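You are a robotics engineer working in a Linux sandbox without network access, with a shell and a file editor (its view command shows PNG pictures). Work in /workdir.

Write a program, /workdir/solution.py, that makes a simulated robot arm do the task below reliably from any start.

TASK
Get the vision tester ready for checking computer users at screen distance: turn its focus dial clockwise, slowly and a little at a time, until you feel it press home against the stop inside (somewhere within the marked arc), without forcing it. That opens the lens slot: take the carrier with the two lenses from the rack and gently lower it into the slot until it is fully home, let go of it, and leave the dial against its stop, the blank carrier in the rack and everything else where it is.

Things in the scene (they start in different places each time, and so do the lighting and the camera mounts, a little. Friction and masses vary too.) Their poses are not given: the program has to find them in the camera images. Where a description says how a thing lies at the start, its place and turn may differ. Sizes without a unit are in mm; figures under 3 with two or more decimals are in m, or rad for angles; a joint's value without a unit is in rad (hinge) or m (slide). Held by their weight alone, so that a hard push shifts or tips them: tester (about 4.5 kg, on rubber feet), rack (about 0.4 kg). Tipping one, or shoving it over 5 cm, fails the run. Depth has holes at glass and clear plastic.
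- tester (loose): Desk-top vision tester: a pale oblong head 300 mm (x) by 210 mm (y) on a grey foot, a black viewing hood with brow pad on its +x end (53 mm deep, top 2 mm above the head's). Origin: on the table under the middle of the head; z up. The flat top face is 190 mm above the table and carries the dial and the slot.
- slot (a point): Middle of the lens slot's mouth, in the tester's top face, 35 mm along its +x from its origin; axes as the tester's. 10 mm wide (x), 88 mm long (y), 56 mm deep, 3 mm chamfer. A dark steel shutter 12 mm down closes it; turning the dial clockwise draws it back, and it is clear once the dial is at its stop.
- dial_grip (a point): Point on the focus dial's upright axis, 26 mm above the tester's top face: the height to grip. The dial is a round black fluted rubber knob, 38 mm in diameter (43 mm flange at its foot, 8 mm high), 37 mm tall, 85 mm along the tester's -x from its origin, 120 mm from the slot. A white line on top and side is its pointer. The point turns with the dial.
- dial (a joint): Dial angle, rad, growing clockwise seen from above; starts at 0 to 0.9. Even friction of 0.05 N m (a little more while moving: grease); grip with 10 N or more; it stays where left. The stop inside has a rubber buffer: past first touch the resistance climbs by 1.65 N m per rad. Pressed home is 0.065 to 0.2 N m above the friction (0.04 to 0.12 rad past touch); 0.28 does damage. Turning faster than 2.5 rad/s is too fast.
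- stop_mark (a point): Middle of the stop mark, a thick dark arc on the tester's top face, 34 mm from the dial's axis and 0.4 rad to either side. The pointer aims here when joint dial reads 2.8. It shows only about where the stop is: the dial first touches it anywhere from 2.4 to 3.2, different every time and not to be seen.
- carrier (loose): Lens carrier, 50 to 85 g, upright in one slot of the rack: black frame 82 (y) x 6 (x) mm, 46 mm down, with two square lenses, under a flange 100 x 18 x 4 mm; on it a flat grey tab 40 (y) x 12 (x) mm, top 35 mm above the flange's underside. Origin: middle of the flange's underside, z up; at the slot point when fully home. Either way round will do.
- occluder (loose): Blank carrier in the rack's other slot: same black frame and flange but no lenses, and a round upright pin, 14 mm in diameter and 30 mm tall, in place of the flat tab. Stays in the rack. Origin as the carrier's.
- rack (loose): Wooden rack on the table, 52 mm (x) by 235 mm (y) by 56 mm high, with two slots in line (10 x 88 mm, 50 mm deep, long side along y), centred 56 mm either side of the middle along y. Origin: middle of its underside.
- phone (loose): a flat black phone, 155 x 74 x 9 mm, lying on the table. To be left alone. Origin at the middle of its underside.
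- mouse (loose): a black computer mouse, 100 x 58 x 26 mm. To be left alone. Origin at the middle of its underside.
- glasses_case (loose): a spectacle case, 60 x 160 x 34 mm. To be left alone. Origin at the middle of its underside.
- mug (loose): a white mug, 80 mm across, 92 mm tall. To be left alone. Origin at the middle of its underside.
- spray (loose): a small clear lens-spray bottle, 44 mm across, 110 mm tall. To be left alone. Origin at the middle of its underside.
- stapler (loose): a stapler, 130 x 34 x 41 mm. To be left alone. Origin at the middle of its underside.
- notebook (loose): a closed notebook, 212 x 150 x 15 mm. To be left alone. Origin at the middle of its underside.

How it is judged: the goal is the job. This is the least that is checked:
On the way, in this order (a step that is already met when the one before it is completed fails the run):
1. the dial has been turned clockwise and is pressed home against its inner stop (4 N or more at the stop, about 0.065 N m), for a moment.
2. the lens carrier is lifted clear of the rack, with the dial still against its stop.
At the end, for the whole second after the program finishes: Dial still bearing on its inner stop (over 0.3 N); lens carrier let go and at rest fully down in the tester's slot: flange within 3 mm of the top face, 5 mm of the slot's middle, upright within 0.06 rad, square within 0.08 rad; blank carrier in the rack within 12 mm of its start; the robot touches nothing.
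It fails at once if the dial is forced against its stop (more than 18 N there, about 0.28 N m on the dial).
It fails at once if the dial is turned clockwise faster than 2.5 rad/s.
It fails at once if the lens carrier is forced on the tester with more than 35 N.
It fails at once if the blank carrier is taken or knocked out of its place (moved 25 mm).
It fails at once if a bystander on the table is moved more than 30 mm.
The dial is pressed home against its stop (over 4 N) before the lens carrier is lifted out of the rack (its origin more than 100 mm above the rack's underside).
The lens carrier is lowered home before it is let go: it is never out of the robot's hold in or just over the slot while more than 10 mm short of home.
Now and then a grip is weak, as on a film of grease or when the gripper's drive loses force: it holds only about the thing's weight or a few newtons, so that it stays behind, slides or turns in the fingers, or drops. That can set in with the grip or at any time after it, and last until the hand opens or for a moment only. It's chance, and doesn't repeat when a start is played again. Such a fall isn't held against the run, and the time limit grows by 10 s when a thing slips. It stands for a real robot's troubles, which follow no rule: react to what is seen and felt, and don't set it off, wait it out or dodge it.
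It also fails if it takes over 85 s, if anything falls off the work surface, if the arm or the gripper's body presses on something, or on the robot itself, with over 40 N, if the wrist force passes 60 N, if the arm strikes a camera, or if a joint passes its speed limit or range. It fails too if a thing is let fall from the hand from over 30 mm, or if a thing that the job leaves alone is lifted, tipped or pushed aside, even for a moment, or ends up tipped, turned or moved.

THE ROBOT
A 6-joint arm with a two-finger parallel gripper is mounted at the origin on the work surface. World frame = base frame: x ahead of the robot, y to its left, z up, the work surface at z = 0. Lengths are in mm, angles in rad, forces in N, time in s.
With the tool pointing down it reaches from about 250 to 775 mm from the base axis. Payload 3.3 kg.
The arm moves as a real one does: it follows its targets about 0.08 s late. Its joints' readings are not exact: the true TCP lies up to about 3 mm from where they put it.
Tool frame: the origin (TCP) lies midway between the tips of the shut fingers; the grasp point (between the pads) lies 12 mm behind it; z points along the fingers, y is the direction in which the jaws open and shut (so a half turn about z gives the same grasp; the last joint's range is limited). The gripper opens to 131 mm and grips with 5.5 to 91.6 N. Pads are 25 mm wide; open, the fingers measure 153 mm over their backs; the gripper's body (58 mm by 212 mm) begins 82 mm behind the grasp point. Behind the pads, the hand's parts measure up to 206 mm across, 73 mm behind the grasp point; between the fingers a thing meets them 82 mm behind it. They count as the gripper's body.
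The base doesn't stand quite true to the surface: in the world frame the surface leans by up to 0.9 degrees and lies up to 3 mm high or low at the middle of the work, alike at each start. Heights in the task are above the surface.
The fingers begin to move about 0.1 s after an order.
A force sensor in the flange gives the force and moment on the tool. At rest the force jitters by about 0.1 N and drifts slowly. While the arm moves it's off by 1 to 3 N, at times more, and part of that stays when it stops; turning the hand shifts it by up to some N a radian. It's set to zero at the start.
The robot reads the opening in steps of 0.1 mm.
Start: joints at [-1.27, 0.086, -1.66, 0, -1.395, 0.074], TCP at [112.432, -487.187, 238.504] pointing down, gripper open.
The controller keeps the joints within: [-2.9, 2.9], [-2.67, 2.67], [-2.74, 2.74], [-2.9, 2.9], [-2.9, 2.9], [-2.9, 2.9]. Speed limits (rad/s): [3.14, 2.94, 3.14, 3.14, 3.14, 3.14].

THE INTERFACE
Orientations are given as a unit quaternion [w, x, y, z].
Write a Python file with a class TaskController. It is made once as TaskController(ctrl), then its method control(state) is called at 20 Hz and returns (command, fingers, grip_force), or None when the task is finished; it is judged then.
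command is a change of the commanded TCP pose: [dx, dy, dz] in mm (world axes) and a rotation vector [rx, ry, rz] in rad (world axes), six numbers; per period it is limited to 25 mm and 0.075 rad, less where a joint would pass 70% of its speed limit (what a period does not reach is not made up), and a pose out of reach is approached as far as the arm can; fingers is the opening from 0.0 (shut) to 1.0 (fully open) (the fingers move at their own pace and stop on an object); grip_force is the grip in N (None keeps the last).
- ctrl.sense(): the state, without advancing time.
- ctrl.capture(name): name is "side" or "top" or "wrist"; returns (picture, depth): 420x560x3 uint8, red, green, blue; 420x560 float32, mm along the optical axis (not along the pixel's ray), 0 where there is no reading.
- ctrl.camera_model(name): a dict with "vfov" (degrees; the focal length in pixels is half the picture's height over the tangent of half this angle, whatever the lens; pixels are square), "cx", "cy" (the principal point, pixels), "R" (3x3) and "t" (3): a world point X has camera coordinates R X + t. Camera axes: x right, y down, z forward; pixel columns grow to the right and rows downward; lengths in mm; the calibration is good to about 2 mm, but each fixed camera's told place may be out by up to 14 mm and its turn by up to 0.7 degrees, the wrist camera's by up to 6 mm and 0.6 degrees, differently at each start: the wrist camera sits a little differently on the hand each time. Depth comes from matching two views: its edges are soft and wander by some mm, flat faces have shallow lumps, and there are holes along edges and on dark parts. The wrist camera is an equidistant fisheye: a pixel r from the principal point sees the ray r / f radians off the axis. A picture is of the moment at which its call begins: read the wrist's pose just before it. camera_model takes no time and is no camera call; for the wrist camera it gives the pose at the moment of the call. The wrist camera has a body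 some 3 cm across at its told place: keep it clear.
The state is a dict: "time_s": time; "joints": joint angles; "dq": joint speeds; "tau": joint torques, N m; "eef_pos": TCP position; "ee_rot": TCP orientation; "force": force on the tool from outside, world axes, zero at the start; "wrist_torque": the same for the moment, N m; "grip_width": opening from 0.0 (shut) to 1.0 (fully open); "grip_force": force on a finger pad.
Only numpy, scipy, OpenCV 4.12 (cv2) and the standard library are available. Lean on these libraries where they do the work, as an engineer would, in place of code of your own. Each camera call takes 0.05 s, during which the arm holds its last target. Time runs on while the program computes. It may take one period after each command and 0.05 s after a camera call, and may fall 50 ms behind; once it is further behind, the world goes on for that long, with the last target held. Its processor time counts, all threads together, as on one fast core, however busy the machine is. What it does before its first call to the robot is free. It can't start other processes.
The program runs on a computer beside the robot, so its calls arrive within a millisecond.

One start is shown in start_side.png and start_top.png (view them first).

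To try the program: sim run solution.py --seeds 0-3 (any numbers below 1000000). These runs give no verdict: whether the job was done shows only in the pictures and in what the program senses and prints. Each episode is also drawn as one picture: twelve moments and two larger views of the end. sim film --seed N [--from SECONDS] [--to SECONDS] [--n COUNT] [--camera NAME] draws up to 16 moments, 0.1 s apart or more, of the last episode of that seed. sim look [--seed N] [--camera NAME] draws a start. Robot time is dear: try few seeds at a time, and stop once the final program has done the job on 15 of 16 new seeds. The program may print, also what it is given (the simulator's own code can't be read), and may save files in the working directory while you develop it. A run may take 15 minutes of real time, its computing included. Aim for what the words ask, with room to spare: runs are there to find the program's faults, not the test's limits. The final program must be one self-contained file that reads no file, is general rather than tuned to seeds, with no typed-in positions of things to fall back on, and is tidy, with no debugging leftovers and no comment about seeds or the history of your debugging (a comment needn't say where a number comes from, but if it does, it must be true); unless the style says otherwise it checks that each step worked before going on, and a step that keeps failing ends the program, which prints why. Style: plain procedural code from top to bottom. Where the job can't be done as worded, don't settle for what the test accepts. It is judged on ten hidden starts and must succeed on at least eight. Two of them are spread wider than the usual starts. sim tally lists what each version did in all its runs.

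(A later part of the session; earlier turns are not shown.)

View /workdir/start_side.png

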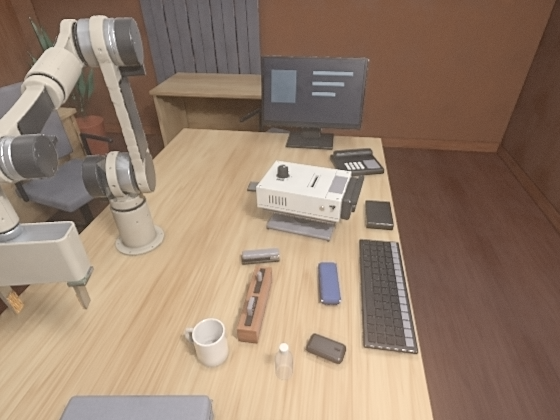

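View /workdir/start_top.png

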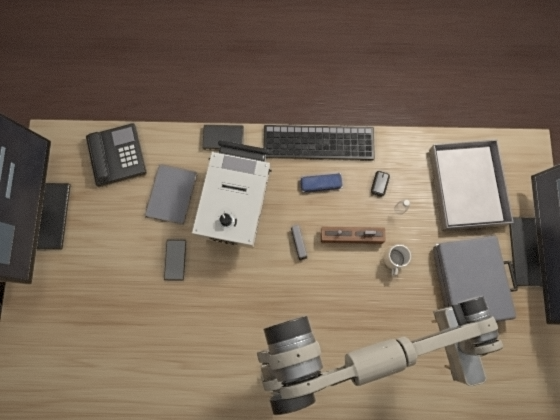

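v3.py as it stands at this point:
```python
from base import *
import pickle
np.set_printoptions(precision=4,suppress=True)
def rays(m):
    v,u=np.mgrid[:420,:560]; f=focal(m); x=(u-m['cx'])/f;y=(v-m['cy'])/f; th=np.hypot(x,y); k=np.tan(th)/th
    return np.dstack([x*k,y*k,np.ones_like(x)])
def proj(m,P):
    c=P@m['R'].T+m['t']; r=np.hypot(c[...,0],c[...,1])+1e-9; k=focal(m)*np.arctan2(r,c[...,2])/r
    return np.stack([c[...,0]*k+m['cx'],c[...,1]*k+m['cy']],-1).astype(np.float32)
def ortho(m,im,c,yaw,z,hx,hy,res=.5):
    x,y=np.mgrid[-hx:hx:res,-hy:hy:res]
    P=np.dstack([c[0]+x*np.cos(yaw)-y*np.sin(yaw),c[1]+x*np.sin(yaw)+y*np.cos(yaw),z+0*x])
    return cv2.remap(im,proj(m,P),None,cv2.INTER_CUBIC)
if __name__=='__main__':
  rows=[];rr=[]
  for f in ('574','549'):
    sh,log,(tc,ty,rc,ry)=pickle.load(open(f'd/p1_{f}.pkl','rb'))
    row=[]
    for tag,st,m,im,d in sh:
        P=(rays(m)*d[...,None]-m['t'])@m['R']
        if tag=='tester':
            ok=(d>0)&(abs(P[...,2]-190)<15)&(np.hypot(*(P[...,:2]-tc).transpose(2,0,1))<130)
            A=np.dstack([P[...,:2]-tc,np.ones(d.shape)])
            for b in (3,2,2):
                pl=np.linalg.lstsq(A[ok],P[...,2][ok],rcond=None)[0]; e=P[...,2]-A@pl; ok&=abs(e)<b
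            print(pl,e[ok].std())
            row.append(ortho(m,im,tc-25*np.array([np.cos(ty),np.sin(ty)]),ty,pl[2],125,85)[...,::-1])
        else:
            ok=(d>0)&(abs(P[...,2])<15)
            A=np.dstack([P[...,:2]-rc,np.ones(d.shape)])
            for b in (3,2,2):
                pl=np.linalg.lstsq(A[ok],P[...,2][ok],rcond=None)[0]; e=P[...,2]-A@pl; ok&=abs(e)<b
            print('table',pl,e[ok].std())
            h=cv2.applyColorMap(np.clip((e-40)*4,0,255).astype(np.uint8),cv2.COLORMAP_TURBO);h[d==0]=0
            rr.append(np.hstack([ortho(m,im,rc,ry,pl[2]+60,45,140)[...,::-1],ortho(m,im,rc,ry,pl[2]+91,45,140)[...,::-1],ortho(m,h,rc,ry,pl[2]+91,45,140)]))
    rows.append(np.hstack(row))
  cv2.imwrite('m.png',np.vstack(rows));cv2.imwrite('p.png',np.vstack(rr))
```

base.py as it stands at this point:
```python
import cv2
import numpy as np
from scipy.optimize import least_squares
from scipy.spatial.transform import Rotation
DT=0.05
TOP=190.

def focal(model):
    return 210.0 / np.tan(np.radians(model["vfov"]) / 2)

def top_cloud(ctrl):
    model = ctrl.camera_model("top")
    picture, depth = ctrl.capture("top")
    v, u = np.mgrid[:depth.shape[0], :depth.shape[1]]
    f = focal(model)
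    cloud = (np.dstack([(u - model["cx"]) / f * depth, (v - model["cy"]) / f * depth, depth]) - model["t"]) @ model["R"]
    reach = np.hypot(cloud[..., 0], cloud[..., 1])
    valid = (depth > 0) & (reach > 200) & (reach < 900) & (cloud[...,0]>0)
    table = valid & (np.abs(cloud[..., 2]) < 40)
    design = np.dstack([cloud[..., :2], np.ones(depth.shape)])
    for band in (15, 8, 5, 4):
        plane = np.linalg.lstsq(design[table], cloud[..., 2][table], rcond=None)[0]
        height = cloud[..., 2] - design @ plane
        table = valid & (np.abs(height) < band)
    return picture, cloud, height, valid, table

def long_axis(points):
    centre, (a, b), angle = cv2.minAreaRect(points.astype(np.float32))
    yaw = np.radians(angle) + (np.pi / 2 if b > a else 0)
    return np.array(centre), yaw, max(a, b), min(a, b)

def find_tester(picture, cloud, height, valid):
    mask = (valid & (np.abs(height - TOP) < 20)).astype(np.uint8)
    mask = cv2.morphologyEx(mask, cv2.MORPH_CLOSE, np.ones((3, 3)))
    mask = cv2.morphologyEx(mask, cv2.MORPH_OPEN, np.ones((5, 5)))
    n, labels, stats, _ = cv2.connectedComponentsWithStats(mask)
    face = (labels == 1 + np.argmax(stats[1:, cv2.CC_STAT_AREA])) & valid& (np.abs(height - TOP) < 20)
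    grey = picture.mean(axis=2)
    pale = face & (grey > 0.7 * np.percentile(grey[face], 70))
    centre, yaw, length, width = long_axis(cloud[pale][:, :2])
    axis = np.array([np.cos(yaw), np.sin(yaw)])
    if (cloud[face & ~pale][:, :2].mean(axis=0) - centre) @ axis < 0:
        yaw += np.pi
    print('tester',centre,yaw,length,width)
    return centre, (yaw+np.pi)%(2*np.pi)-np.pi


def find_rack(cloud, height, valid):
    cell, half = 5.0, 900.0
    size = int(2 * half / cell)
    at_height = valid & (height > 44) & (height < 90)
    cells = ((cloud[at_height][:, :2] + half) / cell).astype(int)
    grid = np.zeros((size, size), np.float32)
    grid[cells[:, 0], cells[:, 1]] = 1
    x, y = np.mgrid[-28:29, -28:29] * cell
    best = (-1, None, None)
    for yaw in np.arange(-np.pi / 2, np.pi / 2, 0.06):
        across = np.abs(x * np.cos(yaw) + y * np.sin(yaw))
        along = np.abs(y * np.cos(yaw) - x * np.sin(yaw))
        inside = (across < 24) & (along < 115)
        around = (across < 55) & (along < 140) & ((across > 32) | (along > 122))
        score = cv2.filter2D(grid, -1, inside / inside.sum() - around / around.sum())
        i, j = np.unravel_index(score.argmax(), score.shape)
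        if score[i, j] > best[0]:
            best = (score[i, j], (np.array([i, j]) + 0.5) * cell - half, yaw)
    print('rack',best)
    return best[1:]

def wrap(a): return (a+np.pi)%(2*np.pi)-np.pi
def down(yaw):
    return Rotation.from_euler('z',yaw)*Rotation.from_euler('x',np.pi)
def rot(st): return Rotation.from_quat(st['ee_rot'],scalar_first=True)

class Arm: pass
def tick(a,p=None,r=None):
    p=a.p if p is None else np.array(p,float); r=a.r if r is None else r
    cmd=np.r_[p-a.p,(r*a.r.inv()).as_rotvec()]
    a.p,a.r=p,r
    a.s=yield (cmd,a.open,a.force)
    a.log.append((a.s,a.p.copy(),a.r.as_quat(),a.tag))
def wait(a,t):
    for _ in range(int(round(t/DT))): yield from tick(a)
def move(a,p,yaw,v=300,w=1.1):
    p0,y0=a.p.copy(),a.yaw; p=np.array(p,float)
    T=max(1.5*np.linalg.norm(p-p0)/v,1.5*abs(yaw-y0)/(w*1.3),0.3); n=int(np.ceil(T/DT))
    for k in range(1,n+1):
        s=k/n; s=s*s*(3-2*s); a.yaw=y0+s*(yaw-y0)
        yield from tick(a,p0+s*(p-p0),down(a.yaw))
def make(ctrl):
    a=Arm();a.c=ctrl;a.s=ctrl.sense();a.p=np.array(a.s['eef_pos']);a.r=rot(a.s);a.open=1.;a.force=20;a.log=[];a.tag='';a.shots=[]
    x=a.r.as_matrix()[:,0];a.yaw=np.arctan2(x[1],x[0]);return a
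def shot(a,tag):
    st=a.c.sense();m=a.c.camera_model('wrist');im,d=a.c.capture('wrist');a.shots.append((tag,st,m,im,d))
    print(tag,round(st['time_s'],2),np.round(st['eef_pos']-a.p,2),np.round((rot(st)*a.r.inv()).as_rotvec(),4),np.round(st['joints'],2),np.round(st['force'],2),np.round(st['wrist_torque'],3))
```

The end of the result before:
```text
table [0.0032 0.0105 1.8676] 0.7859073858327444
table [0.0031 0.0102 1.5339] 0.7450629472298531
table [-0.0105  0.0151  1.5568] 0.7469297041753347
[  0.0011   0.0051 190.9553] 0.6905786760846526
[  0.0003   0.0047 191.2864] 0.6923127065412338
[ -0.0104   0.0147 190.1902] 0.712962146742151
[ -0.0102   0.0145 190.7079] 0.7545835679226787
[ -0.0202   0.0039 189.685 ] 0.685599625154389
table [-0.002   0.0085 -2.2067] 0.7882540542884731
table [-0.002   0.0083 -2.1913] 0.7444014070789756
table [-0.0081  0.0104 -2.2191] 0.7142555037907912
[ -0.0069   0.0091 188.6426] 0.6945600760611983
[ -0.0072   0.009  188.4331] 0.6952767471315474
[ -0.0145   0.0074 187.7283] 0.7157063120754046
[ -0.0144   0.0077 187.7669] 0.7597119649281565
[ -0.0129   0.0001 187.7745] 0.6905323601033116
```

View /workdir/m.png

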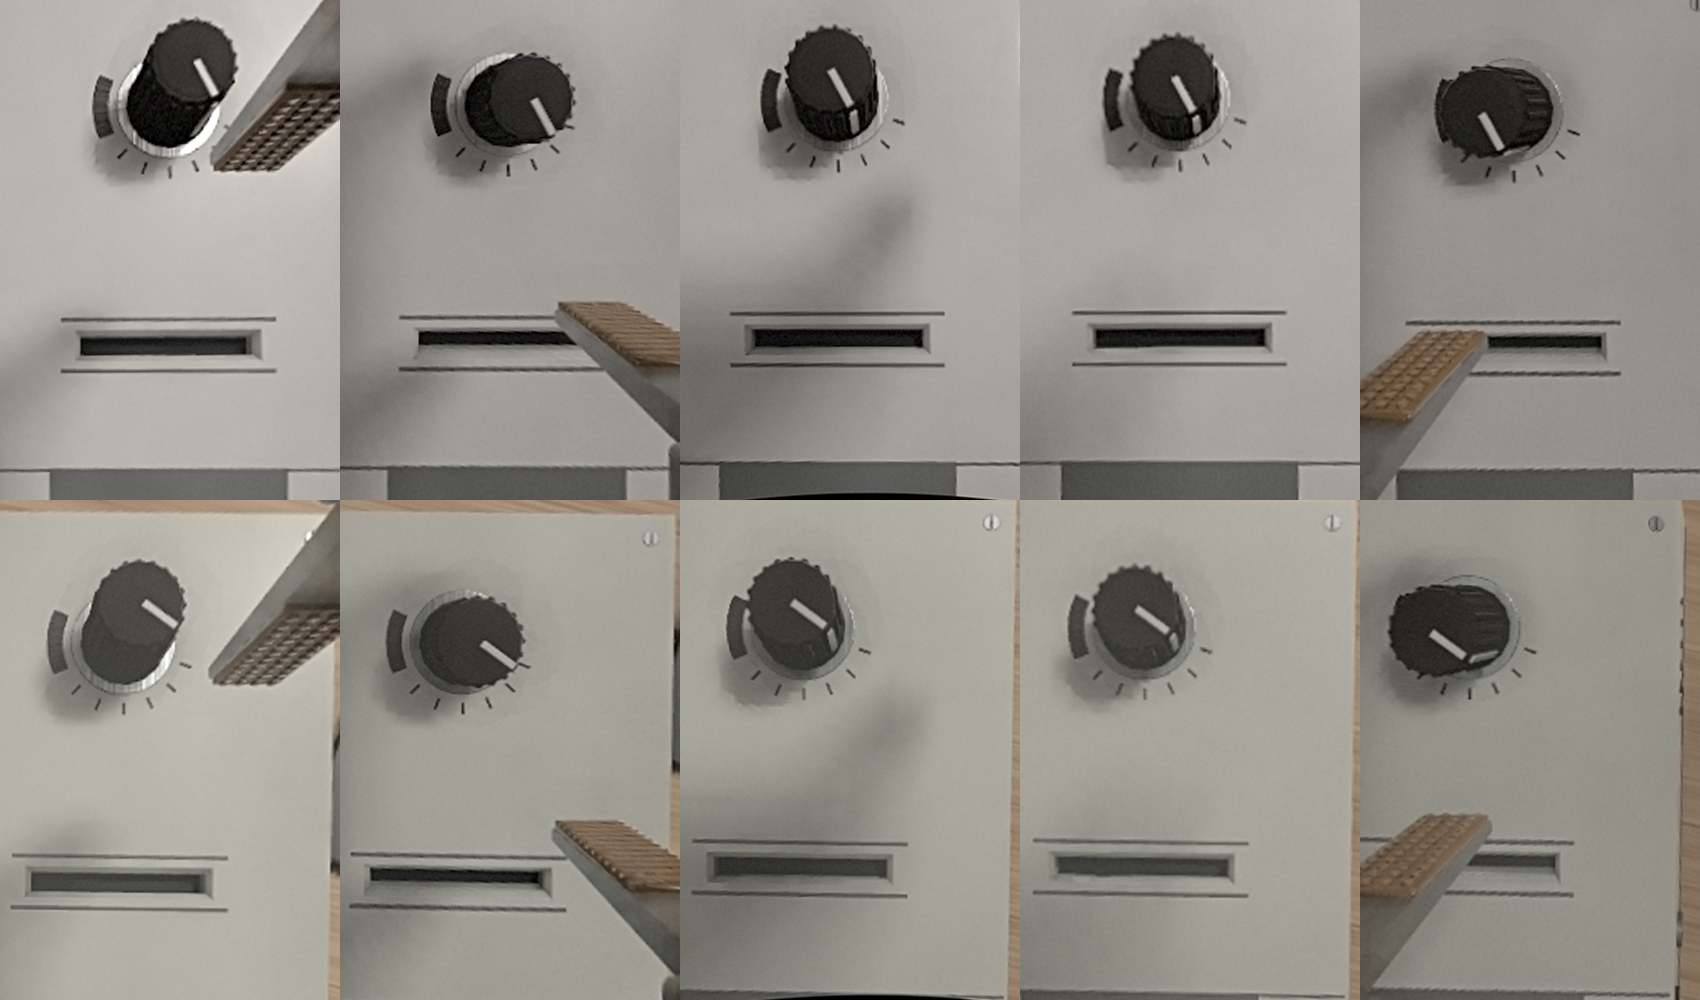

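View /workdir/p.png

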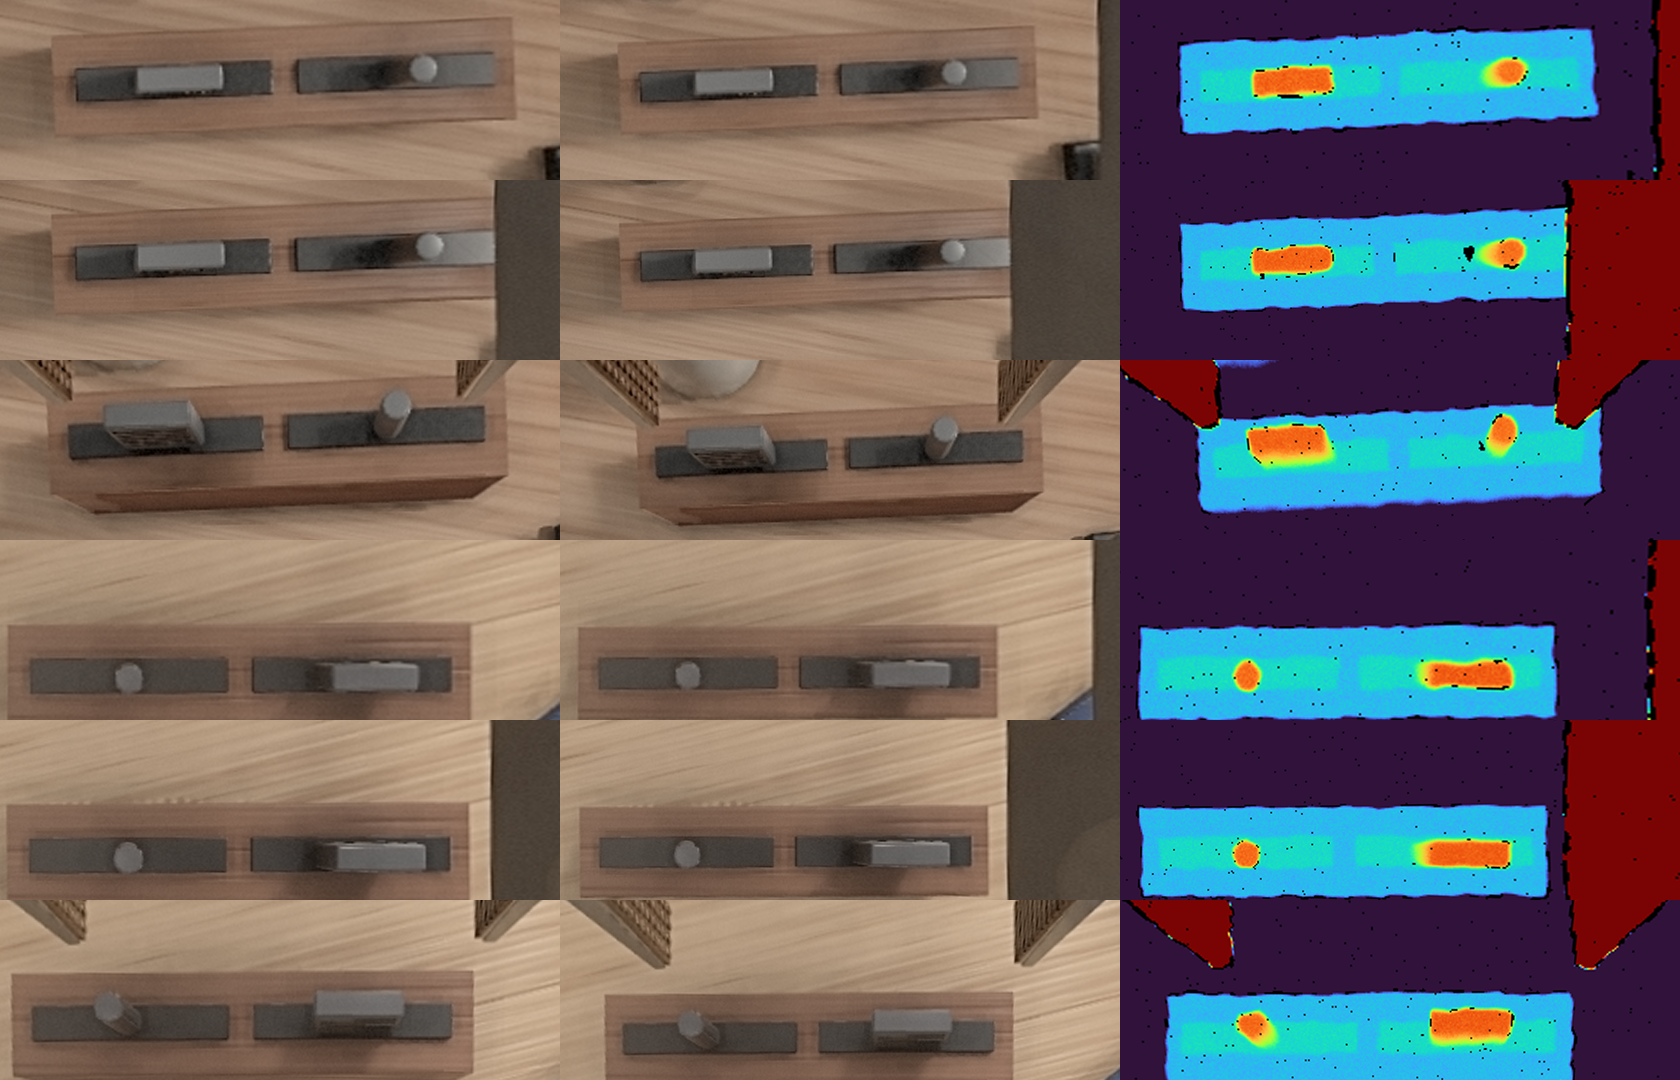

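```bash
cd /workdir; cat > part1.py <<'E'
"""Turn the vision tester's focus dial to its stop, then load the lens carrier.

The job is the generator do_job(): every yield is one control period.
Lengths are in mm, angles in rad, forces in N, moments in N m.
"""
from types import SimpleNamespace

import cv2
import numpy as np
from scipy.optimize import least_squares
from scipy.spatial.transform import Rotation

cv2.setNumThreads(1)

PERIOD = 0.05
FULL_OPENING = 131.0
ROWS, COLUMNS = 420, 560

TESTER_HEIGHT = 190.0
SLOT_FROM_MIDDLE = 35.0
DIAL_FROM_SLOT = 120.0
DIAL_HEIGHT = 37.0
MARK_RADIUS = 34.0
MARK_HALF_ARC = 0.4
RACK_HEIGHT = 56.0
FLANGE_THICKNESS = 4.0
TAB_HEIGHT = 35.0
FRAME_DEPTH = 46.0


class Failure(Exception):
    """A step that cannot be completed; the text says why."""


# ---------------------------------------------------------------- geometry

def wrap(angle, period=2 * np.pi):
    return (angle + period / 2) % period - period / 2


def heading(vector):
    return np.arctan2(vector[1], vector[0])


def about_z(angle):
    return Rotation.from_rotvec([0.0, 0.0, angle])


def frame(origin, normal, yaw):
    """A frame at origin with z along normal and x turned by yaw."""
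    lean = Rotation.align_vectors([normal], [[0.0, 0.0, 1.0]])[0]
    return SimpleNamespace(pos=np.array(origin, float), rot=lean * about_z(yaw))


def to_world(where, points):
    return np.asarray(points, float) @ where.rot.as_matrix().T + where.pos


def to_local(where, points):
    return (points - where.pos) @ where.rot.as_matrix()


def shifted(where, offset, turn=0.0):
    return SimpleNamespace(pos=to_world(where, offset), rot=where.rot * about_z(turn))


def yaw_of(where):
    return heading(where.rot.apply([1.0, 0.0, 0.0]))


def up_of(where):
    return where.rot.apply([0.0, 0.0, 1.0])


def fit_plane(points, centre):
    """The level-ish plane most of the points lie in: its point over centre, and its normal."""
    if len(points) < 200:
        raise Failure("a flat face was not where it was expected")
    design = np.c_[points[:, :2] - centre[:2], np.ones(len(points))]
    error = points[:, 2] - np.median(points[:, 2])
    for band in (15, 8, 4, 3):
        near = np.abs(error) < band
        plane = np.linalg.lstsq(design[near], points[near, 2], rcond=None)[0]
        error = points[:, 2] - design @ plane
    normal = np.array([-plane[0], -plane[1], 1.0])
    return np.array([centre[0], centre[1], plane[2]]), normal / np.linalg.norm(normal)


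# ---------------------------------------------------------------- cameras

def focal_length(model):
    return ROWS / 2 / np.tan(np.radians(model["vfov"]) / 2)


def pixel_rays(model, fisheye):
    """Each pixel's ray in camera axes, scaled to unit depth."""
    row, column = np.mgrid[:ROWS, :COLUMNS]
    xy = np.dstack([column - model["cx"], row - model["cy"]]) / focal_length(model)
    if fisheye:
        angle = np.linalg.norm(xy, axis=2, keepdims=True) + 1e-9
        xy = xy * np.tan(angle) / angle
    return np.dstack([xy, np.ones((ROWS, COLUMNS))])


def look(arm):
    """A wrist picture with the poses of the hand and of the camera at that moment."""
    hand = hand_pose(arm.ctrl.sense())
    picture, depth = arm.ctrl.capture("wrist")
    camera = SimpleNamespace(pos=to_world(hand, arm.mount.pos), rot=hand.rot * arm.mount.rot)
    return SimpleNamespace(picture=picture, depth=depth, hand=hand, camera=camera,
                           lens=arm.lens, rays=arm.rays)


def cloud_of(view, stride=1):
    depth = view.depth[::stride, ::stride]
    seen = depth > 0
    return to_world(view.camera, view.rays[::stride, ::stride][seen] * depth[seen, None])


def colours_at(view, points):
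    """The picture's colours at a 2-D array of world points."""
    local = to_local(view.camera, points)
    off_axis = np.hypot(local[..., 0], local[..., 1]) + 1e-9
    scale = focal_length(view.lens) * np.arctan2(off_axis, local[..., 2]) / off_axis
    pixels = local[..., :2] * scale[..., None] + [view.lens["cx"], view.lens["cy"]]
    return cv2.remap(view.picture.astype(np.float32), pixels.astype(np.float32), None,
                     cv2.INTER_LINEAR, borderMode=cv2.BORDER_REPLICATE)


def grid(half_x, half_y, cell):
    """x (down the rows) and y (along the columns) of a grid centred on zero."""
    nx, ny = int(half_x / cell), int(half_y / cell)
    return np.mgrid[-nx:nx + 1, -ny:ny + 1] * cell


def plan_view(view, where, half_x, half_y, cell):
    """The picture redrawn to scale on the xy plane of a frame."""
    x, y = grid(half_x, half_y, cell)
    return colours_at(view, to_world(where, np.dstack([x, y, np.zeros_like(x)])))


def box(x, y, half_x, half_y, blur):
    """1 inside a centred rectangle, 0 outside, with soft edges."""
    return (np.clip((half_x - np.abs(x)) / blur + 0.5, 0, 1)
            * np.clip((half_y - np.abs(y)) / blur + 0.5, 0, 1))


def match_shape(image, cell, shape, half_size, turns):
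    """Where shape(x, y) best matches a plan image: offset from its middle, turn, correlation."""
    x, y = grid(*half_size, cell)
    image = image.astype(np.float32)
    found = []
    for turn in turns:
        c, s = np.cos(turn), np.sin(turn)
        template = shape(c * x + s * y, c * y - s * x).astype(np.float32)
        scores = cv2.matchTemplate(image, template, cv2.TM_CCOEFF_NORMED)
        _, score, _, (column, row) = cv2.minMaxLoc(scores)
        offset = (np.array([row, column]) - (np.array(scores.shape) - 1) / 2) * cell
        found.append((np.append(offset, 0.0), turn, score))
    return max(found, key=lambda match: match[2])


# ---------------------------------------------------------------- finding things

def rack_shape(x, y):
    return box(x, y, 26, 117.5, 4)


def find_rack(points, table, half_size, turns):
    """The rack's top face: a bar of the right size and height on the table."""
    cell = 4.0
    local = to_local(table, points)
    local = local[(local[:, 2] > RACK_HEIGHT - 12) & (local[:, 2] < RACK_HEIGHT + TAB_HEIGHT + 3)]
    edges = (np.arange(-int(half_size / cell), int(half_size / cell) + 2) - 0.5) * cell
    raised = np.histogram2d(local[:, 0], local[:, 1], [edges, edges])[0] > 0
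    raised = cv2.morphologyEx(raised.astype(np.uint8), cv2.MORPH_CLOSE, np.ones((2, 2)))
    offset, turn, score = match_shape(raised, cell, rack_shape, (128, 128), turns)
    print('rack',offset,turn,score) #D
    if score < 0.4:
        raise Failure("the rack was not found")
    return shifted(table, offset + [0, 0, RACK_HEIGHT], turn)


def survey(ctrl):
    """Rough frames of the slot and of the rack's top, from the overhead camera."""
    model = ctrl.camera_model("top")
    picture, depth = ctrl.capture("top")
    cloud = (pixel_rays(model, False) * depth[..., None] - model["t"]) @ model["R"]
    in_reach = (depth > 0) & (np.hypot(cloud[..., 0], cloud[..., 1]) < 900) & (cloud[..., 0] > 100)
    table = frame(*fit_plane(cloud[in_reach & (np.abs(cloud[..., 2]) < 40)][::7],
                             np.median(cloud[in_reach], axis=0)), 0.0)

    level = in_reach & (np.abs(to_local(table, cloud)[..., 2] - TESTER_HEIGHT) < 20)
    mask = cv2.morphologyEx(level.astype(np.uint8), cv2.MORPH_CLOSE, np.ones((3, 3)))
    mask = cv2.morphologyEx(mask, cv2.MORPH_OPEN, np.ones((5, 5)))
    count, labels, stats, _ = cv2.connectedComponentsWithStats(mask)
    if count < 2:
        raise Failure("the tester was not found")
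    face = level & (labels == 1 + np.argmax(stats[1:, cv2.CC_STAT_AREA]))
    grey = picture.mean(axis=2)
    pale = face & (grey > 0.7 * np.percentile(grey[face], 70))
    middle, (a, b), angle = cv2.minAreaRect(cloud[pale][:, :2].astype(np.float32))
    tester = frame([*middle, np.median(cloud[pale][:, 2])], up_of(table),
                   np.radians(angle) + (np.pi / 2 if b > a else 0))
    if to_local(tester, cloud[face & ~pale])[:, 0].mean() < 0:  # the dark hood is at +x
        tester = shifted(tester, [0, 0, 0], np.pi)

    rack = find_rack(cloud[in_reach], table, 800, np.arange(-np.pi / 2, np.pi / 2, 0.1))
    return shifted(tester, [SLOT_FROM_MIDDLE, 0, 0]), rack


def guide_lines(x, y):
    """The two thin lines printed beside the slot, as measured in the pictures."""
    return box(np.abs(x) - 13, y, 0.8, 53.5, 1.5)


def find_slot(view, guess):
    """The slot's frame: the top face from depth, the rest from the lines beside the slot."""
    points = cloud_of(view, 3)
    local = to_local(guess, points)
    on_face = (np.abs(local[:, 0] + SLOT_FROM_MIDDLE) < 130) & (np.abs(local[:, 1]) < 90) \
        & (np.abs(local[:, 2]) < 25)
    slot = frame(*fit_plane(points[on_face], guess.pos), yaw_of(guess))
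    for cell, margin, turns in ((1.0, 40, np.arange(-0.12, 0.121, 0.02)),
                                (0.3, 2, np.arange(-0.015, 0.0151, 0.003))):
        grey = plan_view(view, slot, 24 + margin, 62 + margin, cell).mean(axis=2)
        size = 2 * int(2 / cell) + 1
        thin_dark = cv2.morphologyEx(np.log(grey + 10), cv2.MORPH_BLACKHAT, np.ones((size, size)))
        offset, turn, score = match_shape(thin_dark, cell, guide_lines, (24, 62), turns)
        slot = shifted(slot, offset, turn)
        print('slot',offset,turn,score) #D
    if score < 0.45:
        raise Failure("the slot was not found")
    return slot


def calibrate(mount, views, sightings):
    """The camera's true place on the hand and the slot's frame that make all sightings agree."""
    def nudged(where, change):
        return SimpleNamespace(pos=where.pos + change[:3],
                               rot=Rotation.from_rotvec(change[3:]) * where.rot)

    def misfit(change):
        camera, slot = nudged(mount, change[:6]), nudged(sightings[0], change[6:])
        errors = [change[:3] / 4.0, change[3:6] / 0.007]
        for view, seen in zip(views, sightings):
            pos = to_world(view.hand, to_world(camera, to_local(view.camera, seen.pos)))
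            rot = view.hand.rot * camera.rot * view.camera.rot.inv() * seen.rot
            errors += [(pos - slot.pos) / 0.3, (rot * slot.rot.inv()).as_rotvec() / 0.002]
        return np.concatenate(errors)

    fit = least_squares(misfit, np.zeros(12), x_scale=np.tile(np.repeat([1, 0.003], 3), 2), max_nfev=5)
    print('calib',np.round(fit.x,4),np.round(fit.fun,1)) #D
    if np.abs(fit.fun).max() > 8:
        raise Failure("the views of the slot do not agree")
    return nudged(mount, fit.x[:6]), nudged(sightings[0], fit.x[6:])


RING_ANGLES = np.linspace(-np.pi, np.pi, 720, endpoint=False)


def ring_brightness(view, dial, radii, height):
    """Brightness by direction (RING_ANGLES, dial's frame) and radius round the dial's axis."""
    angle, radius = np.meshgrid(RING_ANGLES, radii)
    ring = np.dstack([radius * np.cos(angle), radius * np.sin(angle), np.full_like(angle, height)])
    return colours_at(view, to_world(dial, ring)).mean(axis=2)


def find_mark(views, dial):
    """Direction of the middle of the stop mark; the knob hides another sector in each view."""
    rings = [ring_brightness(view, dial, MARK_RADIUS + np.arange(-1.0, 1.1), 0.0) for view in views]
    ring = np.max([r.mean(axis=0) / np.percentile(r, 75) for r in rings], axis=0)
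    width = int(MARK_HALF_ARC / np.pi * len(ring))
    ring = uniform_filter1d(ring, width, mode="wrap")
    print('mark',ring.min(),RING_ANGLES[ring.argmin()]) #D
    if ring.min() > 0.75:
        raise Failure("the stop mark was not found")
    return RING_ANGLES[ring.argmin()]


def find_pointer(view, dial):
    """Direction of the white line on the dial's top, or None if it cannot be made out."""
    ring = ring_brightness(view, dial, np.arange(7.0, 15.0), DIAL_HEIGHT)
    ring = uniform_filter1d(ring.mean(axis=0), 30, mode="wrap")
    excess = ring - (ring.max() + np.median(ring)) / 2
    direction = np.sum(np.clip(excess, 0, None) * np.exp(1j * RING_ANGLES))
    if ring.max() < 1.25 * np.median(ring) or abs(direction) < 0.9 * np.clip(excess, 0, None).sum():
        return None
    return np.angle(direction)


def find_tab(view, rack):
    """Which end of the rack (its y, +1 or -1) holds the flat tab rather than the pin."""
    local = to_local(rack, cloud_of(view))
    tops = local[(np.abs(local[:, 0]) < 15) & (np.abs(local[:, 2] - TAB_HEIGHT) < 4)]
    lengths = {}
    for side in (1, -1):
        along = tops[np.abs(tops[:, 1] - side * 56) < 35, 1]
        lengths[side] = np.ptp(np.percentile(along, [3, 97])) if len(along) > 20 else 0.0
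    print('tab',lengths) #D
    side = max(lengths, key=lengths.get)
    if lengths[side] < 27:
        raise Failure("no carrier with a flat tab is in the rack")
    return side


def flange_shape(x, y):
    return box(x, y, 9, 50, 1)


def find_flange(view, guess):
    """The frame of a carrier in the rack, from its colourless flange on the wood."""
    top = shifted(guess, [0, 0, FLANGE_THICKNESS])
    colours = plan_view(view, top, 26, 66, 0.5) + 10
    greyness = np.log(colours[..., 2] / colours[..., 0])
    offset, turn, score = match_shape(greyness, 0.5, flange_shape, (16, 56), np.arange(-0.08, 0.081, 0.01))
    print('flange',offset,turn,score) #D
    if score < 0.6:
        raise Failure("the lens carrier's flange was not found")
    return shifted(guess, offset, turn)


def hand_pose(state):
    return SimpleNamespace(pos=np.array(state["eef_pos"]),
                           rot=Rotation.from_quat(state["ee_rot"], scalar_first=True))
E
sed -i 's/^from scipy.optimize/from scipy.ndimage import uniform_filter1d\nfrom scipy.optimize/' part1.py
cat > v4.py <<'E'
from part1 import *
import pickle,glob,time
np.set_printoptions(precision=3,suppress=True,linewidth=200)
class C:
    def __init__(s,o): s.o=o
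    def camera_model(s,n): return s.o[n][0]
    def capture(s,n): return s.o[n][1:]
fs=sorted(glob.glob('d/p0*'))
for f0,f in ((fs[2],'574'),(fs[0],'549')):
    t=time.time();slot,rack=survey(C(pickle.load(open(f0,'rb'))));print(time.time()-t,slot.pos,yaw_of(slot),rack.pos,yaw_of(rack))
    sh,_,_=pickle.load(open(f'd/p1_{f}.pkl','rb'))
    V=[]
    for tag,st,m,im,d in sh:
        cam=SimpleNamespace(pos=-m['R'].T@m['t'],rot=Rotation.from_matrix(m['R'].T))
        V.append(SimpleNamespace(picture=im,depth=d,hand=hand_pose(st),camera=cam,lens=m,rays=pixel_rays(m,True)))
    mount=SimpleNamespace(pos=to_local(V[0].hand,V[0].camera.pos),rot=V[0].hand.rot.inv()*V[0].camera.rot)
    vs=[V[3],V[6],V[7],V[5]]
    t=time.time();S=[find_slot(v,slot) for v in vs];print(time.time()-t)
    t=time.time();mount,slot=calibrate(mount,vs,S);print(time.time()-t)
    for v in V: v.camera=SimpleNamespace(pos=to_world(v.hand,mount.pos),rot=v.hand.rot*mount.rot)
    dial=shifted(slot,[-120,0,0])
    find_mark(vs,dial); print([find_pointer(v,dial) for v in V[3:]])
    for v in V[:3]:
        pts=cloud_of(v,2); 
        table=frame(*fit_plane(pts[(abs(pts[:,2])<20)&(np.linalg.norm(pts-rack.pos,axis=1)<200)],rack.pos),yaw_of(rack))
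        r=find_rack(pts,table,180,np.arange(-.15,.151,.015))
        side=find_tab(v,r); c=find_flange(v,shifted(r,[0,56*side,0])); print(c.pos,yaw_of(c))
E
python3 v4.py
```

```text
rack [  36. -288.    0.] 0.22920367320510504 0.8462599515914917
0.5770797729492188 [608.225 179.193 190.404] -0.2526341435051808 [ 424.989 -297.417   57.167] 0.22921309324175032
slot [-13.  -1.   0.] 2.7755575615628914e-17 0.6722619533538818
slot [0.3 0.  0. ] 0.0029999999999999957 0.770396888256073
slot [-16.  -6.   0.] 2.7755575615628914e-17 0.6499881744384766
slot [0.  0.3 0. ] 0.0029999999999999957 0.6440380215644836
slot [-11.  -8.   0.] 2.7755575615628914e-17 0.7434900999069214
slot [ 0.3 -0.3  0. ] 0.0029999999999999957 0.8062010407447815
slot [-15.  -7.   0.] 2.7755575615628914e-17 0.6282786130905151
slot [-0.3  0.3  0. ] -3.469446951953614e-18 0.6947620511054993
0.9892594814300537
calib [ 2.59  -4.109  0.07  -0.01   0.004 -0.004 -0.07  -3.765 -0.597 -0.001  0.011  0.003] [ 0.6 -1.   0.  -1.4  0.5 -0.6  1.2 -0.1  1.6 -0.1  0.1  0.4 -1.3  0.1  0.7 -0.3 -0.1  0.4  0.1  1.2 -1.2  0.4  0.1  0.4 -0.1 -1.3 -1.1 -0.  -0.1 -1.1]
0.0446016788482666
mark 0.36831954 -1.5184364492350666
[np.float64(0.5061810802554945), np.float64(0.46485004476542957), np.float64(0.4513628151578976), np.float64(0.48391474135850704), np.float64(0.4956921869932142)]
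rack [-8.  0.  0.] -0.015000000000000124 0.8493348956108093
tab {1: np.float64(10.113723338861647), -1: np.float64(35.383443146806464)}
flange [-3.5 -4.   0. ] -0.010000000000000037 0.8742262721061707
[ 426.882 -358.9     57.344] 0.20422929646782967
rack [-8.  0.  0.] -0.015000000000000124 0.8139688372612
tab {1: np.float64(11.106623693924867), -1: np.float64(35.597803862545035)}
flange [-3.5 -4.5  0. ] -0.010000000000000037 0.8932667970657349
[ 426.995 -359.378   57.016] 0.20422937014209347
rack [-4.  0.  0.] -0.015000000000000124 0.8793665766716003
tab {1: np.float64(9.682491983251367), -1: np.float64(34.27043049901094)}
flange [-7.5 -4.   0. ] -0.02000000000000003 0.6218315958976746
[ 426.83  -358.875   56.988] 0.19422779243988822
rack [ 216. -324.    0.] -0.2707963267948954 0.911253809928894
0.29540276527404785 [583.482 163.972 183.343] 0.23045583542389278 [ 607.519 -327.557   46.093] -0.2707771159601744
slot [  6. -26.   0.] -0.019999999999999976 0.8745489120483398
slot [0.3 0.6 0. ] 0.005999999999999995 0.916290819644928
slot [ -1. -25.   0.] -0.019999999999999976 0.9284874200820923
slot [0. 0. 0.] 0.005999999999999995 0.9430097341537476
slot [-1. -4.  0.] -0.019999999999999976 0.5900874733924866
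slot [0.  1.8 0. ] 0.005999999999999995 0.624882698059082
slot [ -1. -26.   0.] -0.019999999999999976 0.920838475227356
slot [0.3 0.6 0. ] 0.005999999999999995 0.951551079750061
1.0520849227905273
calib [-8.33  -1.176 -0.429  0.     0.007  0.003 -9.77   4.266 -0.493 -0.002  0.002 -0.002] [ -2.1  -0.3  -0.1   0.    1.    0.4  32.1   7.8   1.7  -2.6  -1.9  -0.  -11.9 -19.4   0.3   1.2  -0.6  -0.   -8.2  32.5  -1.9   0.1   3.1  -0.  -12.2 -20.8   0.1   1.2  -0.6  -0. ]
Traceback (most recent call last):
  File "/workdir/v4.py", line 19, in <module>
    t=time.time();mount,slot=calibrate(mount,vs,S);print(time.time()-t)
                             ~~~~~~~~~^^^^^^^^^^^^
  File "/workdir/part1.py", line 256, in calibrate
    raise Failure("the views of the slot do not agree")
part1.Failure: the views of the slot do not agree
```

```bash
cd /workdir; sed -i 's/(1.0, 40, np.arange(-0.12/(1.0, 50, np.arange(-0.12/' part1.py
cat > part2.py <<'E'


# ---------------------------------------------------------------- moving

FINGERS_DOWN = Rotation.from_rotvec([np.pi, 0.0, 0.0])


def new_arm(ctrl):
    state = ctrl.sense()
    hand = hand_pose(state)
    lens = ctrl.camera_model("wrist")
    mount = SimpleNamespace(pos=to_local(hand, -lens["R"].T @ lens["t"]),
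                            rot=hand.rot.inv() * Rotation.from_matrix(lens["R"].T))
    return SimpleNamespace(ctrl=ctrl, state=state, target=hand, opening=FULL_OPENING, grip=20.0,
                           lens=lens, rays=pixel_rays(lens, True), mount=mount)


def hand_at(where, offset, turn=0.0):
    """The hand's pose, fingers down, at an offset and a turn in a frame."""
    pose = shifted(where, offset, turn)
    pose.rot = pose.rot * FINGERS_DOWN
    return pose


def turn_for_wrist(where, last_joint):
    """The turn in a frame at which the last joint reads last_joint with the hand over the frame."""
    return heading(where.pos) - last_joint - yaw_of(where)


def step_to(arm, pose):
    change = np.r_[pose.pos - arm.target.pos, (pose.rot * arm.target.rot.inv()).as_rotvec()]
    arm.target = pose
    arm.state = yield change, arm.opening / FULL_OPENING, arm.grip


def hold(arm, seconds):
    """Keep still; gives the mean force and moment meanwhile."""
    readings = []
    for _ in range(round(seconds / PERIOD)):
        yield from step_to(arm, arm.target)
        readings.append(np.r_[arm.state["force"], arm.state["wrist_torque"]])
    return np.mean(readings, axis=0)


def glide(arm, goal, speed=450.0, turn_speed=1.4):
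    """Move smoothly along a straight line; the speeds are peak speeds."""
    start = arm.target
    turn = (goal.rot * start.rot.inv()).as_rotvec()
    # Take the way round that keeps the last joint within its range.
    last_joint = arm.state["joints"][5] + wrap(heading(goal.pos) - heading(start.pos)) - turn[2]
    if abs(last_joint) > np.pi:
        turn *= 1 - 2 * np.pi / np.linalg.norm(turn)
    distance = np.linalg.norm(goal.pos - start.pos)
    seconds = max(1.5 * distance / speed, 1.5 * np.linalg.norm(turn) / turn_speed, np.sqrt(distance / 250))
    for s in np.linspace(0, 1, int(seconds / PERIOD) + 2)[1:]:
        s = s * s * (3 - 2 * s)
        yield from step_to(arm, SimpleNamespace(pos=start.pos + s * (goal.pos - start.pos),
                                                rot=Rotation.from_rotvec(s * turn) * start.rot))


def move(arm, goal, speed=450.0):
    """Move through free space and check that the hand got there."""
    for _ in range(3):
        yield from glide(arm, goal, speed)
        yield from hold(arm, 0.25)
        hand = hand_pose(arm.state)
        if np.linalg.norm(hand.pos - goal.pos) < 2.0 and (hand.rot * goal.rot.inv()).magnitude() < 0.01:
            return
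        print('retry move',hand.pos-goal.pos,(hand.rot * goal.rot.inv()).as_rotvec()) #D
        arm.target = hand
    raise Failure("the hand did not reach its goal")


def set_fingers(arm, opening, grip):
    """Order an opening and wait for the fingers to stop; gives the opening they stop at."""
    arm.opening, arm.grip = opening, grip
    yield from hold(arm, 0.2)
    for _ in range(50):
        before = arm.state["grip_width"]
        yield from hold(arm, 0.1)
        if abs(arm.state["grip_width"] - before) * FULL_OPENING < 0.25:
            break
    return arm.state["grip_width"] * FULL_OPENING


def do_job(ctrl):
    arm = new_arm(ctrl)
    slot, rack = survey(ctrl)
    yield from glide(arm, SimpleNamespace(pos=np.r_[arm.target.pos[:2], slot.pos[2] + 100], rot=arm.target.rot))
    views, sightings = [], []
    for last_joint, back in ((1.5, 0), (0.0, 100), (-1.5, 0)):
        pose = hand_at(slot, [0, 0, 100], turn_for_wrist(slot, last_joint))
        pose.pos = to_world(pose, [-back, 0, 0])
        yield from move(arm, pose)
        views.append(look(arm))
        slot = find_slot(views[-1], slot)
        sightings.append(slot)
    arm.mount, slot = calibrate(arm.mount, views, sightings)
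    for view in views:
        view.camera = SimpleNamespace(pos=to_world(view.hand, arm.mount.pos), rot=view.hand.rot * arm.mount.rot)
    dial = shifted(slot, [-DIAL_FROM_SLOT, 0, 0])
    mark = find_mark(views, dial)
    turn = turn_for_wrist(dial, -1.6)
    arm.opening = 65
    yield from move(arm, hand_at(dial, [0, 0, 55], turn))
    yield from move(arm, hand_at(dial, [0, 0, 15], turn), 100)
    p = find_pointer(look(arm), dial)
    togo = (p - mark) % (2*np.pi)
    print('togo', togo, arm.state['time_s'])
    w0 = yield from hold(arm, 0.2)
    print('width', (yield from set_fingers(arm, 0, 20)))
    base = None; hist=[]
    t0=turn
    while True:
        left = togo - (t0-turn)
        d = 0.2 if left > 0.75 else 0.03
        turn -= d
        yield from glide(arm, hand_at(dial, [0, 0, 15], turn), turn_speed=0.9 if d>.1 else .4)
        yield from hold(arm, 0.1)
        w = yield from hold(arm, 0.1)
        q = find_pointer(look(arm), dial)
        print(round(arm.state['time_s'],2), round(left-d,3), None if q is None else round(wrap(q-mark),3), np.round(w-w0,3), round(arm.state['grip_force'],1))
        hist.append(w[5])
        if len(hist)>4 and w[5]-np.median(hist[-8:-3])>0.11: break
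        if left<-.6: break
    yield from hold(arm,.4)
    yield from set_fingers(arm, 65, 20)
    print('after', wrap(find_pointer(look(arm), dial)-mark))
    yield from move(arm, hand_at(dial, [0, 0, 100], turn))
    print('after', wrap(find_pointer(look(arm), dial)-mark))
    turn = wrap(turn_for_wrist(rack, 0) - np.pi/2, np.pi)
    turn = turn_for_wrist(rack, 0) - turn
    pose = hand_at(rack, [0, 0, 240], turn)
    arm.opening=FULL_OPENING
    yield from glide(arm, pose)
    pose.pos = to_world(pose,[0,0,0])
    pose = hand_at(rack, [0, 0, 130], turn); pose.pos=to_world(pose,[-50,0,0])
    yield from move(arm, pose)
    v = look(arm); pts = cloud_of(v,2)
    table=frame(*fit_plane(pts[(abs(pts[:,2])<20)&(np.linalg.norm(pts-rack.pos,axis=1)<200)],rack.pos),yaw_of(rack))
    rack=find_rack(pts,table,180,np.arange(-.15,.151,.015))
    side=find_tab(v,rack); c=find_flange(v,shifted(rack,[0,56*side,0]))
    arm.opening=36
    yield from move(arm, hand_at(c,[0,0,55],turn))
    look(arm)
    yield from move(arm, hand_at(c,[0,0,12],turn),100)
    look(arm)
    print('width', (yield from set_fingers(arm, 0, 20)))
    look(arm)
    yield from move(arm, hand_at(c,[0,0,32],turn),100)
    look(arm)
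    yield from move(arm, hand_at(c,[0,0,80],turn),100)
    look(arm)
    yield from glide(arm, hand_at(c,[0,0,240],turn))
    yield from move(arm, hand_at(slot,[0,0,100],turn))
    look(arm)
    yield from move(arm, hand_at(slot,[0,0,64],turn))
    look(arm)
    w0=yield from hold(arm,.2)
    z=64
    while z>8:
        z-= 1 if z>18 else .3
        yield from step_to(arm,hand_at(slot,[0,0,z],turn))
        if arm.state['force'][2]-w0[2]>5: break
    print('z',z)
    yield from hold(arm,.5)
    look(arm)
    yield from set_fingers(arm,36,20)
    yield from move(arm, hand_at(slot,[0,0,80],turn))
    look(arm)
    DEBUG.update(slot=slot,c=c,dial=dial,mark=mark,rack=rack)


class TaskController:
    def __init__(self, ctrl):
        self.job = do_job(ctrl)
        self.started = False

    def control(self, state):
        try:
            command = self.job.send(state if self.started else None)
        except StopIteration:
            return None
        except Failure as failure:
            print("Stopped:", failure)
            return None
        self.started = True
        return command
E
cat > wrap.py <<'E'

import pickle as _pk, traceback as _tb
np.set_printoptions(precision=3,suppress=True,linewidth=200)
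DEBUG={}
_look=look; _V=[]; _L=[]
def look(arm):
    t=arm.ctrl.sense()['time_s']; v=_look(arm); _V.append(dict(t=t,picture=v.picture,depth=v.depth,hand=v.hand,camera=v.camera,lens=v.lens)); return v
_TC=TaskController
class TaskController(_TC):
    def __init__(s,ctrl):
        s.id=int(abs(ctrl.camera_model('top')['t'][0])*100); print('ID',s.id); super().__init__(ctrl)
    def control(s,st):
        _L.append(st)
        try: r=super().control(st)
        except Exception: print(_tb.format_exc()); r=None
        if r is None or st['time_s']>84.5: _pk.dump((_V,_L,DEBUG),open('/workdir/d/r_%d.pkl'%s.id,'wb'))
        return r
E
cat part1.py part2.py wrap.py > dev.py; sim run dev.py --seeds 0-1
```

```text
seed 0: ran (9.02 s, 0.22 s of it while the program computed)
  peaks (forces smoothed over 0.04 s; joint_speed as a share of its limit): {'wrist_N': 1.65, 'joint_speed': 0.45}
  printed:
    ID 3286
    rack [  36. -288.    0.] 0.22920367320510504 0.8462599515914917
    slot [-40.  -2.   0.] 2.7755575615628914e-17 0.607222855091095
    slot [0. 0. 0.] 0.0029999999999999957 0.6669416427612305
    slot [26. -6.  0.] 2.7755575615628914e-17 0.6561477184295654
    slot [-0.3  0.   0. ] -3.469446951953614e-18 0.68183833360672
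    slot [6. 1. 0.] 2.7755575615628914e-17 0.6005571484565735
    slot [-0.3  0.   0. ] -3.469446951953614e-18 0.6879653334617615
    calib [ 1.608 -6.621 -0.3    0.011  0.005  0.002 11.945 -3.293 -0.462  0.     0.003 -0.   ] [  0.4  -1.7  -0.1   1.5   0.7   0.3  -5.5  13.4  -0.7  -0.6  -7.3  -0.8  37.6   4.   -2.1   6.8   5.7  -0.7  23.3 -28.5   0.6  -4.1  13.3  -0.5]
    Stopped: the views of the slot do not agree
seed 1: stopped at 37.75 s: the program stopped with an error, or used up its computing time (37.75 s, 0.25 s of it while the program computed)
  peaks (forces smoothed over 0.04 s; joint_speed as a share of its limit): {'wrist_N': 9.33, 'joint_speed': 0.44}
  printed:
    Traceback (most recent call last):
      File "/workdir/dev.py", line 530, in control
        if r is None or st['time_s']>84.5: _pk.dump((_V,_L,DEBUG),open('/workdir/d/r_%d.pkl'%s.id,'wb'))
                                           ~~~~~~~~^^^^^^^^^^^^^^^^^^^^^^^^^^^^^^^^^^^^^^^^^^^^^^^^^^^^^
    OSError: [Errno 27] File too large
    ID 6937
    rack [ 220. -320.    0.] -0.2707963267948954 0.8731235265731812
    slot [  5. -26.   0.] -0.019999999999999976 0.8993130326271057
    slot [0. 0. 0.] -0.0030000000000000027 0.9143873453140259
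    slot [-6.  0.  0.] 2.7755575615628914e-17 0.8452072739601135
    slot [-0.3  0.   0. ] -3.469446951953614e-18 0.9425755143165588
    slot [-1. -6.  0.] 2.7755575615628914e-17 0.8720624446868896
    slot [ 0.3 -0.3  0. ] -3.469446951953614e-18 0.9401087164878845
    calib [ 2.026  2.546 -0.03  -0.004  0.004 -0.001 -2.375 -4.07  -0.256 -0.004  0.002  0.001] [ 0.5  0.6 -0.  -0.5  0.5 -0.2  0.1  0.   0.3 -0.3 -0.  -0.  -0.  -0.  -1.   0.1 -0.  -0.  -0.   0.   0.7  0.2  0.   0. ]
    mark 0.56700975 -1.1170107212763707
    togo 2.032456638274652 9.3
    width 37.244823906083255
    10.5 1.832 1.829 [ 2.486  1.437  1.597  0.162 -0.341  0.067] 20.0
    11.1 1.632 1.624 [ 4.713  1.807  0.561  0.18  -0.729  0.069] 20.0
    11.7 1.432 1.419 [ 6.929  1.342 -0.275  0.137 -1.101  0.068] 20.0
    12.3 1.232 1.208 [ 8.637  1.074 -3.715 -0.006 -1.334  0.083] 20.0
    12.9 1.032 1.003 [ 9.298  0.981 -4.113  0.036 -1.332  0.076] 20.0
    13.5 0.832 0.804 [ 9.83  -0.172 -4.142 -0.061 -1.347  0.076] 20.0
    14.1 0.632 0.601 [10.638 -0.124 -4.806 -0.027 -1.449  0.078] 20.0
    14.5 0.602 0.57 [10.134  0.123 -5.285  0.063 -1.416  0.07 ] 20.0
    14.9 0.572 0.542 [10.723 -0.087 -5.025  0.029 -1.447  0.077] 20.0
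    15.3 0.542 0.516 [10.797 -0.504 -5.394 -0.023 -1.47   0.058] 20.0
    15.7 0.512 0.486 [10.783 -0.479 -5.691  0.064 -1.433  0.074] 20.0
    16.1 0.482 0.455 [10.814 -0.55  -5.171  0.022 -1.465  0.069] 20.0
    16.5 0.452 0.428 [11.182 -0.918 -5.308 -0.01  -1.488  0.063] 20.0
    16.9 0.422 0.397 [11.077 -0.493 -5.454  0.076 -1.466  0.071] 20.0
    17.3 0.392 0.371 [11.115 -0.267 -5.487  0.04  -1.482  0.068] 20.0
    17.7 0.362 0.344 [11.332 -0.806 -5.59  -0.01  -1.494  0.067] 20.0
    18.1 0.332 0.316 [11.25  -0.613 -5.637  0.086 -1.47   0.064] 20.0
    18.5 0.302 0.288 [11.038 -1.568 -6.071 -0.101 -1.493  0.055] 20.0
    18.9 0.272 0.262 [11.848 -1.984 -6.262 -0.142 -1.502  0.054] 20.0
    19.3 0.242 0.232 [11.634 -2.401 -6.087 -0.178 -1.518  0.062] 20.0
    19.7 0.212 0.203 [11.493 -2.039 -6.439 -0.088 -1.49   0.062] 20.0
    20.1 0.182 0.173 [11.451 -2.186 -6.678 -0.133 -1.495  0.059] 20.0
    20.5 0.152 0.145 [11.831 -2.227 -6.852 -0.174 -1.504  0.054] 20.0
    20.9 0.122 0.117 [11.372 -2.583 -6.579 -0.102 -1.493  0.054] 20.0
    21.3 0.092 0.088 [11.875 -2.65  -6.827 -0.15  -1.499  0.054] 20.0
    21.7 0.062 0.061 [11.76  -2.728 -6.441 -0.185 -1.491  0.053] 20.0
    22.1 0.032 0.031 [11.569 -3.266 -6.811 -0.239 -1.481  0.057] 20.0
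    22.5 0.002 0.004 [11.4   -2.739 -6.682 -0.152 -1.462  0.049] 20.0
    22.9 -0.028 -0.025 [11.839 -3.104 -6.64  -0.197 -1.472  0.051] 20.0
    23.3 -0.058 -0.052 [11.635 -3.323 -6.639 -0.249 -1.466  0.048] 20.0
    23.7 -0.088 -0.082 [11.239 -2.873 -6.917 -0.154 -1.431  0.043] 20.0
    24.1 -0.118 -0.111 [11.118 -3.381 -6.897 -0.212 -1.418  0.043] 20.0
    24.5 -0.148 -0.139 [11.11  -3.459 -6.895 -0.252 -1.412  0.039] 20.0
    24.9 -0.178 -0.166 [11.134 -3.449 -6.924 -0.172 -1.394  0.039] 20.0
    25.3 -0.208 -0.195 [11.169 -3.506 -6.536 -0.219 -1.393  0.047] 20.0
    25.7 -0.238 -0.223 [11.196 -3.997 -6.936 -0.27  -1.372  0.047] 20.0
    26.1 -0.268 -0.252 [11.286 -4.564 -6.828 -0.309 -1.363  0.037] 20.0
    26.5 -0.298 -0.281 [10.671 -4.153 -7.089 -0.22  -1.316  0.035] 20.0
    26.9 -0.328 -0.308 [10.62  -4.387 -6.553 -0.285 -1.306  0.03 ] 20.0
    27.3 -0.358 -0.335 [10.47  -4.844 -6.933 -0.315 -1.287  0.039] 20.0
    27.7 -0.388 -0.365 [10.316 -5.043 -6.985 -0.378 -1.281  0.028] 20.0
    28.1 -0.418 -0.393 [10.425 -4.483 -6.828 -0.282 -1.236  0.034] 20.0
    28.5 -0.448 -0.42 [10.15  -5.125 -6.752 -0.317 -1.214  0.046] 20.0
    28.9 -0.478 -0.449 [ 9.934 -5.07  -7.046 -0.352 -1.169  0.059] 20.0
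    29.3 -0.508 -0.475 [ 9.607 -5.158 -6.898 -0.372 -1.143  0.095] 20.0
    29.7 -0.538 -0.504 [ 9.393 -5.46  -6.681 -0.4   -1.105  0.114] 20.0
    30.1 -0.568 -0.53 [ 8.771 -6.549 -7.087 -0.576 -1.064  0.139] 20.0
    30.5 -0.598 -0.558 [ 8.984 -6.299 -7.322 -0.6   -1.05   0.181] 20.0
    after -0.46724515270737355
    retry move [0.746 0.811 2.135] [ 0.    -0.004  0.001]
    after -0.4694375407268665
    retry move [-1.998 -1.556 -1.197] [ 0.004  0.004 -0.003]
    retry move [ 0.978  1.469 -1.516] [0.002 0.    0.001]
    rack [ 16. -28.   0.] 0.029999999999999832 0.9634577631950378
    tab {1: np.float64(36.49143388290253), -1: np.float64(10.035800845130929)}
    flange [-3. -5.  0.] -0.010000000000000037 0.883526086807251
    retry move [-0.785 -1.24  -1.785] [-0.001  0.003 -0.001]
    retry move [ 0.26  -1.705  2.875] [-0.003 -0.003 -0.001]
    retry move [1.546 1.175 2.689] [-0.001 -0.005  0.001]
    Stopped: the hand did not reach its goal
seed 0 drawn, picture: /workdir/pics/film_7_0.png
seed 1 drawn, picture: /workdir/pics/film_7_1.png
2 run
```

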